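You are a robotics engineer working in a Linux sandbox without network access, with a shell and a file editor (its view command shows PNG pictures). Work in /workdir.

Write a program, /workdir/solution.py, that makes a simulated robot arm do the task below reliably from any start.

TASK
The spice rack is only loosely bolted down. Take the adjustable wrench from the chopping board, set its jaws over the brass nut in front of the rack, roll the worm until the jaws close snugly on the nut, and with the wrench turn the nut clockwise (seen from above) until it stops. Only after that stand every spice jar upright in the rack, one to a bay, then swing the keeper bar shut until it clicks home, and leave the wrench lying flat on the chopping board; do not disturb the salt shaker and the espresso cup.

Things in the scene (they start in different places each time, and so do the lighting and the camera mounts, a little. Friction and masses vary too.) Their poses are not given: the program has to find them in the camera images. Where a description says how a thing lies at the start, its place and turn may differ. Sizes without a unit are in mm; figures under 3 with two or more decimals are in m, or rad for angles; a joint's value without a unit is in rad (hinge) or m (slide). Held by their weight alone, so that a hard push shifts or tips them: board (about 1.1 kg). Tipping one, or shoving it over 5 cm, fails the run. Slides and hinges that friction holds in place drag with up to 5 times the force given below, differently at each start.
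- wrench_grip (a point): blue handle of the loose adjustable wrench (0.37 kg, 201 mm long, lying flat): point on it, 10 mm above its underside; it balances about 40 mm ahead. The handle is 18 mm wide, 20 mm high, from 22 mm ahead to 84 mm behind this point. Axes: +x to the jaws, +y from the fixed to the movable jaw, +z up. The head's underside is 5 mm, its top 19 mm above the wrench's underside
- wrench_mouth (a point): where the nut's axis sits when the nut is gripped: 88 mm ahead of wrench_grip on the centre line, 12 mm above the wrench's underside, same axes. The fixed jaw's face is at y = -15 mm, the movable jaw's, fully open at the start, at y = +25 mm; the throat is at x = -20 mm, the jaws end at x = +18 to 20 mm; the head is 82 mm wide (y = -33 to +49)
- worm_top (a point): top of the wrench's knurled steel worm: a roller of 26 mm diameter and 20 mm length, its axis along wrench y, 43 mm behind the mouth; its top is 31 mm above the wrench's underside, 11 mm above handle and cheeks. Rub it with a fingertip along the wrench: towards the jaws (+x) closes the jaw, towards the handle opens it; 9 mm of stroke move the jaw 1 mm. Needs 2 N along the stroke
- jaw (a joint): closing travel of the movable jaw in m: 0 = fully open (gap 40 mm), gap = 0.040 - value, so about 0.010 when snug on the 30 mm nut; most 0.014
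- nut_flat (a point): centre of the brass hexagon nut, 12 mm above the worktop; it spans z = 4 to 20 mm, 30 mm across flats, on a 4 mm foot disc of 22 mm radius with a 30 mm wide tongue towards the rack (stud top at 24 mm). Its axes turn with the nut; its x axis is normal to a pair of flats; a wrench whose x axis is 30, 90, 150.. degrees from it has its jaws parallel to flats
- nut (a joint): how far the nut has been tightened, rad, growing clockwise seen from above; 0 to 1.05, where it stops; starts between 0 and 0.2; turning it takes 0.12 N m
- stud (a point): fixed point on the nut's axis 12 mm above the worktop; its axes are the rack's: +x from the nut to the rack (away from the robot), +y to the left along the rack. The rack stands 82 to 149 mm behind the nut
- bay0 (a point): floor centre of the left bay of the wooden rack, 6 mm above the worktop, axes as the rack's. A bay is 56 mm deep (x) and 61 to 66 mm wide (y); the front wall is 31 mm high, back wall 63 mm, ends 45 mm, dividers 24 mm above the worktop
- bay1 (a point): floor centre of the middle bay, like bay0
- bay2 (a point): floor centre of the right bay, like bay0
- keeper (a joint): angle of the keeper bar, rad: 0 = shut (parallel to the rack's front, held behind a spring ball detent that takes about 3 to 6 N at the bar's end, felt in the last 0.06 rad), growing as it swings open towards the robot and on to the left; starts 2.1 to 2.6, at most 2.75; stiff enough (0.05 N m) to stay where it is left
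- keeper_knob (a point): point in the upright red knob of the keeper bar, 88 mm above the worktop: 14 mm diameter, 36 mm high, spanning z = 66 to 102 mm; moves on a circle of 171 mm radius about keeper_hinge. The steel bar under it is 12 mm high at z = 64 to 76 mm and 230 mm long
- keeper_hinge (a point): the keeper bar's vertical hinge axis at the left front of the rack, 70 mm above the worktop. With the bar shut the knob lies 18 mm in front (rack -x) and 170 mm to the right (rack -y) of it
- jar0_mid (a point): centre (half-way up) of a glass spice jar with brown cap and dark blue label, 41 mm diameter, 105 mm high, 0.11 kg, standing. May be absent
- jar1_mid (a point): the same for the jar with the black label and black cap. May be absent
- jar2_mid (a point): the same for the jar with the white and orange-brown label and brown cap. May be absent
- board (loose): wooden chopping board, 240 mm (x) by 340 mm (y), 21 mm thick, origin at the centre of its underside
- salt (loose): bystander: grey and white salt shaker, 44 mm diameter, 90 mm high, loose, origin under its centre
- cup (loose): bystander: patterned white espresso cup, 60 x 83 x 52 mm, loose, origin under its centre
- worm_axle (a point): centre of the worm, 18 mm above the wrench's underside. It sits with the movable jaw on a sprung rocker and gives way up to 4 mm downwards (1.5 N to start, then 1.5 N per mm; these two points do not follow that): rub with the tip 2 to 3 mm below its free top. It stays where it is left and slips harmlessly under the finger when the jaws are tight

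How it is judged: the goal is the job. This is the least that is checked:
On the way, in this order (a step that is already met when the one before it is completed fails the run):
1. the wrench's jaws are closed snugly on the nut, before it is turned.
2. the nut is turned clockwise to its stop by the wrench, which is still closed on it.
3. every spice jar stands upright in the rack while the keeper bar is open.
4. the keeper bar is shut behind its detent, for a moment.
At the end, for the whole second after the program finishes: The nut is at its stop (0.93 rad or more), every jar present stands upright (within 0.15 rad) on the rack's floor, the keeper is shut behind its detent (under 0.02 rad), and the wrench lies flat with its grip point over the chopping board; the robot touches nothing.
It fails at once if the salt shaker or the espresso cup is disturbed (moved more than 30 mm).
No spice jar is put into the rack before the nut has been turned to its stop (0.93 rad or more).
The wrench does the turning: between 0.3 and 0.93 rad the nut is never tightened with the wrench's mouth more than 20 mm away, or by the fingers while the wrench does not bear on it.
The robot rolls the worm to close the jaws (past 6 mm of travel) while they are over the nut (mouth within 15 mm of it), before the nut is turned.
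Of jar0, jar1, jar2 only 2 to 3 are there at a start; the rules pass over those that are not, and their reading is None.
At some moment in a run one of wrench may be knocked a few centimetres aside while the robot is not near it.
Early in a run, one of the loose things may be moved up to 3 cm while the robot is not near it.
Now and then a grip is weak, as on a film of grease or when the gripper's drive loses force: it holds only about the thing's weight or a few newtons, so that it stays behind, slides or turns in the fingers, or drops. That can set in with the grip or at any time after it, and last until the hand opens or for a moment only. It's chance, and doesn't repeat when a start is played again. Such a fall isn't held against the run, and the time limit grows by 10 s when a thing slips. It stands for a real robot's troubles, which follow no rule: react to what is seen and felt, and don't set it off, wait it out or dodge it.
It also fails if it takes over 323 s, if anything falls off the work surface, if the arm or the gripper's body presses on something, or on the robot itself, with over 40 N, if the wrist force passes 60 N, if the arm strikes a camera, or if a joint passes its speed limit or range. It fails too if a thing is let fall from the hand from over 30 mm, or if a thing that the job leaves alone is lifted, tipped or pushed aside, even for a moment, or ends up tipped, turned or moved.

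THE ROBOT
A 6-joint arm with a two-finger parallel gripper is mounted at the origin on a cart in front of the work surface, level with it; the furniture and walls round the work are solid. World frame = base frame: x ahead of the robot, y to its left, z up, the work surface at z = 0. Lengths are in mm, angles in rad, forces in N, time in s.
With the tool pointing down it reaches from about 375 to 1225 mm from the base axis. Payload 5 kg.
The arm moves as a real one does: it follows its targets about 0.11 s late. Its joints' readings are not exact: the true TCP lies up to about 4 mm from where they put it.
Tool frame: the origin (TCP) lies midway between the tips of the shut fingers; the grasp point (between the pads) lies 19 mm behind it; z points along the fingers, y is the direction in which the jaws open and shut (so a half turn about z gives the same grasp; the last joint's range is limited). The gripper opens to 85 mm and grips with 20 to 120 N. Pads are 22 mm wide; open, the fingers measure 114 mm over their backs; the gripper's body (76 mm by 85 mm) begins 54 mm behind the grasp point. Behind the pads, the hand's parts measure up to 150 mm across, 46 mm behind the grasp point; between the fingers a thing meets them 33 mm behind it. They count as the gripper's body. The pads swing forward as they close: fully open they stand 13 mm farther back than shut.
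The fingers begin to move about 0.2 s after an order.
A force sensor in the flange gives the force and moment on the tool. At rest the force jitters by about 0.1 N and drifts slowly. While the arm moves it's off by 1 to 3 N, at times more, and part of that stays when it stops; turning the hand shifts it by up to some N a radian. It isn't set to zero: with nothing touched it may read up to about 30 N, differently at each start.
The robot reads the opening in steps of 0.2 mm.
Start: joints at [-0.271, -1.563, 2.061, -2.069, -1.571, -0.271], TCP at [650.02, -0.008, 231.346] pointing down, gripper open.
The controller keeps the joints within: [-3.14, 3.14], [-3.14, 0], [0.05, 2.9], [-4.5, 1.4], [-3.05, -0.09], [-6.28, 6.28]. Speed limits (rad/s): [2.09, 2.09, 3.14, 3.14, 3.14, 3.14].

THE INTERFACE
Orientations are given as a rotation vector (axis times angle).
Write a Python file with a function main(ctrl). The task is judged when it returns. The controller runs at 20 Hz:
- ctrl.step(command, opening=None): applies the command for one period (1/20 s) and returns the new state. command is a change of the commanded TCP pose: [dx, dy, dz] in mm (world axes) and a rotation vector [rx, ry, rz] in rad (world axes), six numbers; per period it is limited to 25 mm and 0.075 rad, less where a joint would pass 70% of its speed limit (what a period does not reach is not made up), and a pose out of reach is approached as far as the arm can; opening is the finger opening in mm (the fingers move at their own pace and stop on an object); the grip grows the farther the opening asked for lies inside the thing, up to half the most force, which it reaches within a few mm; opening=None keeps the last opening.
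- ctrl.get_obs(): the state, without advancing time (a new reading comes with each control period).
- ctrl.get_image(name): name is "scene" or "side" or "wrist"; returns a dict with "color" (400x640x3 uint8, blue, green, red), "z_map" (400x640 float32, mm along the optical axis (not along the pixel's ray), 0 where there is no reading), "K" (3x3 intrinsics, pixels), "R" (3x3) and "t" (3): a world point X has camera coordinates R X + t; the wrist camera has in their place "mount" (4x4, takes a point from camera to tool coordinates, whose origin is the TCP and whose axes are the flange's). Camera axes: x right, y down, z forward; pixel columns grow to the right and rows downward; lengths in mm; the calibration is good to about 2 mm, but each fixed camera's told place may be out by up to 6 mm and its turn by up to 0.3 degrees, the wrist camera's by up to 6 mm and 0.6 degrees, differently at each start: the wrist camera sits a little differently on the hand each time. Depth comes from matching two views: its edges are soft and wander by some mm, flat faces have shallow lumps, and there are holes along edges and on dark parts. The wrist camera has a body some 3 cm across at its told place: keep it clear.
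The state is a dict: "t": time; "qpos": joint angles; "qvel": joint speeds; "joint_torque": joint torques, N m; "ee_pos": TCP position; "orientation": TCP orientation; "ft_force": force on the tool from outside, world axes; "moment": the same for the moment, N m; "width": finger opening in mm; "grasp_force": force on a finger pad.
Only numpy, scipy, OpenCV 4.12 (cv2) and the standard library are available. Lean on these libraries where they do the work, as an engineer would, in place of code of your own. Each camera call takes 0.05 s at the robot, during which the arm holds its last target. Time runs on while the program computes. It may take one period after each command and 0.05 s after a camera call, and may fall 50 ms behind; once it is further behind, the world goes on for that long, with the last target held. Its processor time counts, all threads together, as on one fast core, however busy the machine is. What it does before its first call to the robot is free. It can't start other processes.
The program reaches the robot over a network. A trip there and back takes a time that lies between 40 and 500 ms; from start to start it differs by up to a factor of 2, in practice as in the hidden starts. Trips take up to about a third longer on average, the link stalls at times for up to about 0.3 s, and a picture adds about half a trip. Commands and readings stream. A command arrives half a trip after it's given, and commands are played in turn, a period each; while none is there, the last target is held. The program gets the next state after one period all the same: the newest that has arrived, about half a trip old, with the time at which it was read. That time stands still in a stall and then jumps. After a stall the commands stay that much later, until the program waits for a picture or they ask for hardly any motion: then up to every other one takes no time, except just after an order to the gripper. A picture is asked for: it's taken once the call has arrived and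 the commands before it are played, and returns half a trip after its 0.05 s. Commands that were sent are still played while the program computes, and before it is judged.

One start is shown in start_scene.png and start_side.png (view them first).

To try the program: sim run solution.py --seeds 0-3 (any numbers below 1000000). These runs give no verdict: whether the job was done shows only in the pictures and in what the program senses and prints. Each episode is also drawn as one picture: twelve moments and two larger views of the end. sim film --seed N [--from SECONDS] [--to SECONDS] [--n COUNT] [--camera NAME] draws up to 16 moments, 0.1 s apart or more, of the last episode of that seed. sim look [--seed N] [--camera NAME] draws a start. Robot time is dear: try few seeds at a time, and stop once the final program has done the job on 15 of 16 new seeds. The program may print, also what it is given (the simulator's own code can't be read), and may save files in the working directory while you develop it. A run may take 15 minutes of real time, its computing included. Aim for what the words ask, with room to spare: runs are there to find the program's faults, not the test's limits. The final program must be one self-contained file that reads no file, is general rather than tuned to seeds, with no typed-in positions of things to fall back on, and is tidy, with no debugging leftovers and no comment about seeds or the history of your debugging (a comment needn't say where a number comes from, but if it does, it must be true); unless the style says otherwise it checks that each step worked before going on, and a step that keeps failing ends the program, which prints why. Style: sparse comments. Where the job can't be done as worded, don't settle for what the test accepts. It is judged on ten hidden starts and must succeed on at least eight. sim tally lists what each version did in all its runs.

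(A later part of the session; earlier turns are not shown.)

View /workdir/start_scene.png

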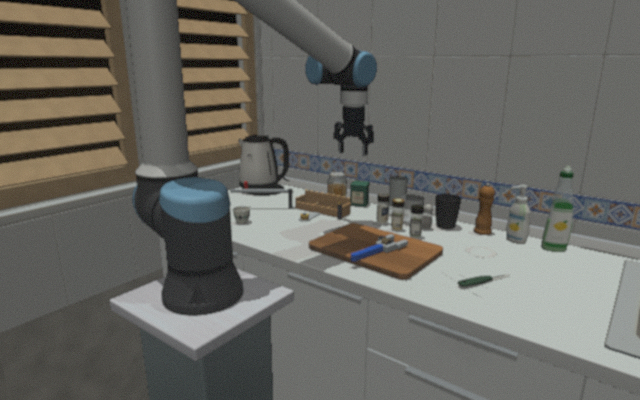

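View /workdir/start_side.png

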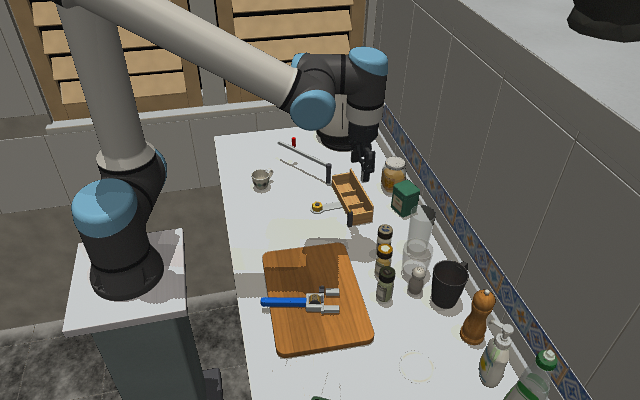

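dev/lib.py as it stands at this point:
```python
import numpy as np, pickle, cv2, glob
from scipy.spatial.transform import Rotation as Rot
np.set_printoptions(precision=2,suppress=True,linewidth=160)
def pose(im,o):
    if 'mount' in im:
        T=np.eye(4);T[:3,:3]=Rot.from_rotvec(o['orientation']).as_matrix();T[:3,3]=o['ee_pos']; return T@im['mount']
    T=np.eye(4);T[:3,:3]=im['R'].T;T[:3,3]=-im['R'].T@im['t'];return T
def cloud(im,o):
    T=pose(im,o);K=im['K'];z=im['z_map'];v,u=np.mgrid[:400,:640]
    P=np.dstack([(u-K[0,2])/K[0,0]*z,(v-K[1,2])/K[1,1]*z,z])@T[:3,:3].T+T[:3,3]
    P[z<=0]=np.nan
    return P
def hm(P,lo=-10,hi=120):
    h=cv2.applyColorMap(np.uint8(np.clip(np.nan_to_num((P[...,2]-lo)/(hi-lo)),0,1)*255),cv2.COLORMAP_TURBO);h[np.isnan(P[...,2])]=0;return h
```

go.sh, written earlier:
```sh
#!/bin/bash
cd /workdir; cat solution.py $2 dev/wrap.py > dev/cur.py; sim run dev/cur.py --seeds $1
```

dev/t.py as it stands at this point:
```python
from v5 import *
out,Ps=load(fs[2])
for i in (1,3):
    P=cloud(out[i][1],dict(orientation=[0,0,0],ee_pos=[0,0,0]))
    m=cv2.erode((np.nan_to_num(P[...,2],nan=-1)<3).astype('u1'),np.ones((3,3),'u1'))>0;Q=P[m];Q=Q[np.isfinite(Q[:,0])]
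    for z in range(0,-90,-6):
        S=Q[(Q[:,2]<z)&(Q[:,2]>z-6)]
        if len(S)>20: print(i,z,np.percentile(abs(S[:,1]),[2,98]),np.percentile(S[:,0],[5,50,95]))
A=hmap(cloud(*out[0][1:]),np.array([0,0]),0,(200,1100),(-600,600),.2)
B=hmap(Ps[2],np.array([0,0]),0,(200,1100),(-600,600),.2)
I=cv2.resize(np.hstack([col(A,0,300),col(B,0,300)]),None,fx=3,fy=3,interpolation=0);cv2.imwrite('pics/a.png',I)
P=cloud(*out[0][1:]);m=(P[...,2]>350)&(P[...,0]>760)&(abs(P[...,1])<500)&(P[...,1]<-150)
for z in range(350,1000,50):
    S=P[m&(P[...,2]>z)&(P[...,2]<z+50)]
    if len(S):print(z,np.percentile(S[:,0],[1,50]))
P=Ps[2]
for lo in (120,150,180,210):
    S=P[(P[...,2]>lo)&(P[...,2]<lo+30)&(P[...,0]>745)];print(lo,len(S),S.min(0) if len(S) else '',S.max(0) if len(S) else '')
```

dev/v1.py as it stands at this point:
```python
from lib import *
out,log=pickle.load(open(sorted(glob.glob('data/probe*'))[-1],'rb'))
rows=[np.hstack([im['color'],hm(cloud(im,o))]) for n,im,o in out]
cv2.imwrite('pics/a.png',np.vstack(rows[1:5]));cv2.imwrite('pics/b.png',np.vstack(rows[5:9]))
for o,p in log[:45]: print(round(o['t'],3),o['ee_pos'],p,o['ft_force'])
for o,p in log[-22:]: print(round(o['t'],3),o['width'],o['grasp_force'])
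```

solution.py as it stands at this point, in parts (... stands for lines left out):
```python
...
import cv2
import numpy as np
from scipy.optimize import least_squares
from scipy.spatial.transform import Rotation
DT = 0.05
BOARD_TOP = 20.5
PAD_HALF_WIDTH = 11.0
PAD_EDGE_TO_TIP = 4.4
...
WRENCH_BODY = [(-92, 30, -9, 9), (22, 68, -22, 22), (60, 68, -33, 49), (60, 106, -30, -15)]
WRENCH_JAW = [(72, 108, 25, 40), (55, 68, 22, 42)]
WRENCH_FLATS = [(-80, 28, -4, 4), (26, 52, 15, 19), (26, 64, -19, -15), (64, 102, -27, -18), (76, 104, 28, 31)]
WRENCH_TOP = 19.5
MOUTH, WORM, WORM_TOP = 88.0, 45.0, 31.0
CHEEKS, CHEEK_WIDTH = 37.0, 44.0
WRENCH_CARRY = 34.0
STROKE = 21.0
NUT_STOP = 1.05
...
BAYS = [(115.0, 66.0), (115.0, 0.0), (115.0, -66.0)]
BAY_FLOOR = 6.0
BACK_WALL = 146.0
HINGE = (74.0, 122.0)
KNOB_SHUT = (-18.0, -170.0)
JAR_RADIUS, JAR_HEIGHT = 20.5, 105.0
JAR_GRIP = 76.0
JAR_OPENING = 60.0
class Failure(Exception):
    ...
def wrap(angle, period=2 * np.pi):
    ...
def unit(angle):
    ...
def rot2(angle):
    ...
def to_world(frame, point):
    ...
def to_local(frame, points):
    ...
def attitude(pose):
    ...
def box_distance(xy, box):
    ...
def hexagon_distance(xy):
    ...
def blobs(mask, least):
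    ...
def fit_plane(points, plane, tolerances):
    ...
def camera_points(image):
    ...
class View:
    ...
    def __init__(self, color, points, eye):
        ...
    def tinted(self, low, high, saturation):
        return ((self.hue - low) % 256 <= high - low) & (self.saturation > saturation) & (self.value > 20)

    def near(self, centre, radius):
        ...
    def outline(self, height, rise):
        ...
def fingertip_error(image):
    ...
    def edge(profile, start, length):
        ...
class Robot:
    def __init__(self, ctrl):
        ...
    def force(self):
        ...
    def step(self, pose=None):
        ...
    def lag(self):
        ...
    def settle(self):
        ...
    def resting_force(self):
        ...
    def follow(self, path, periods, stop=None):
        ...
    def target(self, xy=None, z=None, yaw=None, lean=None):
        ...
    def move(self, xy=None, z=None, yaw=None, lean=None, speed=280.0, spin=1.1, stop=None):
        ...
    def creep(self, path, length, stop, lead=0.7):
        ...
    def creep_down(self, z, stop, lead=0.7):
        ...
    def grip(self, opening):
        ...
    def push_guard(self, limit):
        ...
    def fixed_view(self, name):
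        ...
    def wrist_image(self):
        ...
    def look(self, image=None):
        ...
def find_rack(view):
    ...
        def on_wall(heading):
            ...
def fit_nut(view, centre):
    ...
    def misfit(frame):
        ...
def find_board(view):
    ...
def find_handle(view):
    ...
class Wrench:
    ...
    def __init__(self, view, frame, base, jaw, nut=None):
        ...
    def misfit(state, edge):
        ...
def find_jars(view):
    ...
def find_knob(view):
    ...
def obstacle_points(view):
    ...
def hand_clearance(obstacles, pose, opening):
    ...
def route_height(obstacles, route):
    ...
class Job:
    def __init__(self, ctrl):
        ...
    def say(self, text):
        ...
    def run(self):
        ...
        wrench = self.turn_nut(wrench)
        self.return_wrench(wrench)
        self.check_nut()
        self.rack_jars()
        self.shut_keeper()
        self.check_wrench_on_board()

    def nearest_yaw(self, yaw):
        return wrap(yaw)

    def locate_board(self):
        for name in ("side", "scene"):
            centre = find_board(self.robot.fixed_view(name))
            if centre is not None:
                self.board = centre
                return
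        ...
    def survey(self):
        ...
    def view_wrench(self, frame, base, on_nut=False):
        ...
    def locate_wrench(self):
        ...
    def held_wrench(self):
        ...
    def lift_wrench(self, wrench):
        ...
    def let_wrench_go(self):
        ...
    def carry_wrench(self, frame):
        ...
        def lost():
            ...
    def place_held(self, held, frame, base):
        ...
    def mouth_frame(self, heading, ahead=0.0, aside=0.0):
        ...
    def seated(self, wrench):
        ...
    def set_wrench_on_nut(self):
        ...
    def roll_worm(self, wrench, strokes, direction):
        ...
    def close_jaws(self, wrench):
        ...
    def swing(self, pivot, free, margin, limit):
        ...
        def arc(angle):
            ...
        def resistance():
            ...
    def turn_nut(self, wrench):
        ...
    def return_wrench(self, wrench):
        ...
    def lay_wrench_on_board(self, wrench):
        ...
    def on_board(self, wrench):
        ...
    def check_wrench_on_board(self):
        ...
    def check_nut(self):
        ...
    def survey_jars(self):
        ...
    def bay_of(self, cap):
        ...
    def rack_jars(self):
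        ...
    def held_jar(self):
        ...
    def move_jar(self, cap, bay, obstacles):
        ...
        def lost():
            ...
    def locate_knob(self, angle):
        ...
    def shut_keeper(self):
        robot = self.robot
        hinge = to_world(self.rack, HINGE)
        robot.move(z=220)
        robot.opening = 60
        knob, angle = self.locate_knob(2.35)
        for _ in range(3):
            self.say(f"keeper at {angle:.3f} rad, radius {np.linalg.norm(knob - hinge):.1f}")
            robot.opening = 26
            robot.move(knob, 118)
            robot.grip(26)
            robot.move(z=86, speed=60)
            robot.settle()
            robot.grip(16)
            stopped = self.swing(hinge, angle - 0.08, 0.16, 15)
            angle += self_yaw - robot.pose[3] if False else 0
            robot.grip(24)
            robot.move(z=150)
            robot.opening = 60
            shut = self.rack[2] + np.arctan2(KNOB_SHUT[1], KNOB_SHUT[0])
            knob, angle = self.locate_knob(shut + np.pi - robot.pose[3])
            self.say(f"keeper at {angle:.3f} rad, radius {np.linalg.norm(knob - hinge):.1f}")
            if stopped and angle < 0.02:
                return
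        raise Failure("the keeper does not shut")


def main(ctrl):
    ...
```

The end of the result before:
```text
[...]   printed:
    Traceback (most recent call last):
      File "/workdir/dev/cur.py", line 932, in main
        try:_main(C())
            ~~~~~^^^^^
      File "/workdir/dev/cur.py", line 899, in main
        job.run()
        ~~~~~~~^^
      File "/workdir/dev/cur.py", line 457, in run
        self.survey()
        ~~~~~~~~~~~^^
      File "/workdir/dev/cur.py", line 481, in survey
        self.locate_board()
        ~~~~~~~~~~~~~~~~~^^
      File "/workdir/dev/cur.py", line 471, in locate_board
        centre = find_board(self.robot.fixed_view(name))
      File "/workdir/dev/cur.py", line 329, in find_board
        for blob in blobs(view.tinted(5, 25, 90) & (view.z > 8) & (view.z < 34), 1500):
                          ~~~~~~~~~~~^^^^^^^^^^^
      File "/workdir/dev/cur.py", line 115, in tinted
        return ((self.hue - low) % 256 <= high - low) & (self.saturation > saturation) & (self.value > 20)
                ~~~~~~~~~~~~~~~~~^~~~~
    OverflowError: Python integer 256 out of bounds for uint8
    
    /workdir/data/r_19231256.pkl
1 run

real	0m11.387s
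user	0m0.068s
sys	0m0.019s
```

```bash
cd /workdir; wc -l solution.py; python3 - <<'E'
s=open('solution.py').read()
s=s.replace("((self.hue - low) % 256 <= high - low) &","(self.hue >= low) & (self.hue <= high) &")
s=s.replace("            angle += self_yaw - robot.pose[3] if False else 0\n","")
s=s.replace("""    def nearest_yaw(self, yaw):
        return wrap(yaw)

""","")
open('solution.py','w').write(s)
E
time dev/go.sh 2
```

```text
902 solution.py
seed 2: ran (111.79 s, 0.38 s of it while the program computed)
  peaks (forces smoothed over 0.04 s; joint_speed as a share of its limit): {'wrist_N': 22.46, 'joint_speed': 0.29}
  printed:
       3.7 s  nut at [557.9 124.4], tightened 0.12 rad
          W 4 True [ 4.30127e+02 -2.42693e+02 -4.01000e-01] d [ 0.5 -0.3] jaw 0.3 base 21.2 tilt 0.007 match 0.92 
          W 5 True [ 4.29960e+02 -2.42726e+02 -4.04000e-01] d [-0.1 -0.1] jaw 0.2 base 33.4 tilt 0.015 match 0.91 
          W 6 True [4.75014e+02 9.23460e+01 3.09000e-01] d [-0.2  0.1] jaw 0.6 base 33.1 tilt 0.015 match 0.86 
          W 7 True [4.73742e+02 9.66960e+01 3.11000e-01] d [-0.6 -0.4] jaw 0.5 base 0.1 tilt 0.009 match 0.91 [0.6 0.6]
      24.4 s  the jaws are over the nut
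          W 8 True [4.76771e+02 9.91610e+01 3.02000e-01] d [3.6 1.4] jaw 11.1 base 0.1 tilt 0.010 match 0.90 [-3.1 -0.1]
      40.4 s  jaw travel 11.1 mm
          W 9 True [4.76687e+02 9.95480e+01 3.00000e-01] d [0.  0.4] jaw 11.1 base 0.1 tilt 0.011 match 0.90 [-3.1 -0.3]
      47.5 s  jaw travel 11.1 mm
          W 10 True [494.169 182.032  -0.748] d [  2.8 -11.4] jaw 8.5 base 0.1 tilt 0.009 match 0.90 [-2.1  1.1]
      73.7 s  wrench turned to 1.18 rad, stop felt: False
          W 11 True [513.772 197.646  -1.044] d [ 2.5 -1. ] jaw 7.7 base 0.1 tilt 0.008 match 0.91 [-2.5  1.3]
      93.1 s  wrench turned to 1.48 rad, stop felt: False
          W 12 True [537.184 206.784  -1.341] d [ 3. -1.] jaw 7.4 base 0.1 tilt 0.008 match 0.91 [-3.   1.4]
     110.0 s  wrench turned to 1.77 rad, stop felt: False
     110.0 s  stopped: the nut could not be turned to its stop
    /workdir/data/r_19479333.pkl
seed 2 drawn, picture: /workdir/pics/film_7_2.png
1 run

real	4m13.223s
user	0m0.078s
sys	0m0.036s
```

```bash
cd /workdir; cat > dev/plot.py <<'E'
import sys
from lib import *
r=pickle.load(open(sys.argv[1],'rb'));L=np.array(r['log']);t0,t1=float(sys.argv[2]),float(sys.argv[3])
L=L[(L[:,0]>=t0)&(L[:,0]<=t1)]
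yaw=L[:,4];F=L[:,9:12]-L[0,9:12]
fx=F[:,0]*np.cos(yaw)+F[:,1]*np.sin(yaw);fy=-F[:,0]*np.sin(yaw)+F[:,1]*np.cos(yaw)
S=[('f fwd',fx),('f left',fy),('fz',F[:,2]),('z',L[:,8]),('yaw',yaw),('width',L[:,12]),('grasp',L[:,13])]
W=1500;I=np.full((140*len(S)+20,W+60,3),255,'u1')
for k,(n,y) in enumerate(S):
    lo,hi=y.min(),y.max()+1e-6
    for t in np.arange(np.ceil(t0),t1,1 if t1-t0<45 else 5):
        x=int(50+(t-t0)/(t1-t0)*W);cv2.line(I,(x,140*k),(x,140*k+135),(225,225,225));cv2.putText(I,'%d'%t,(x,140*len(S)+12),0,.35,0)
    cv2.polylines(I,[np.c_[50+(L[:,0]-t0)/(t1-t0)*W,140*k+130-(y-lo)/(hi-lo)*120].astype('i')],False,(200,0,0))
    cv2.putText(I,'%.2f'%hi,(0,140*k+14),0,.4,0);cv2.putText(I,'%.2f'%lo,(0,140*k+130),0,.4,0);cv2.putText(I,n,(0,140*k+70),0,.45,(0,0,200))
cv2.imwrite('pics/a.png',I)
E
cat > dev/views.py <<'E'
import sys
from lib import *
r=pickle.load(open(sys.argv[1],'rb'));ids=[int(a) for a in sys.argv[2:]] or range(len(r['views']))
T=[]
for i in ids:
    v=r['views'][i];c=v['image']['color'].copy();cv2.putText(c,'%d t=%.1f'%(i,v['t']),(5,390),0,.8,(0,0,255),2);T.append(c)
n=3 if len(T)<=12 else 6
while len(T)%n:T.append(T[0]*0)
I=np.vstack([np.hstack(T[i:i+n]) for i in range(0,len(T),n)])
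cv2.imwrite('pics/b.png',I if n==3 else cv2.resize(I,None,fx=.5,fy=.5,interpolation=cv2.INTER_AREA))
E
python3 dev/plot.py data/r_19479333.pkl 48 110; python3 dev/views.py data/r_19479333.pkl 2 6 7 8 9 10 11 12
```

View /workdir/pics/a.png

View /workdir/pics/b.png

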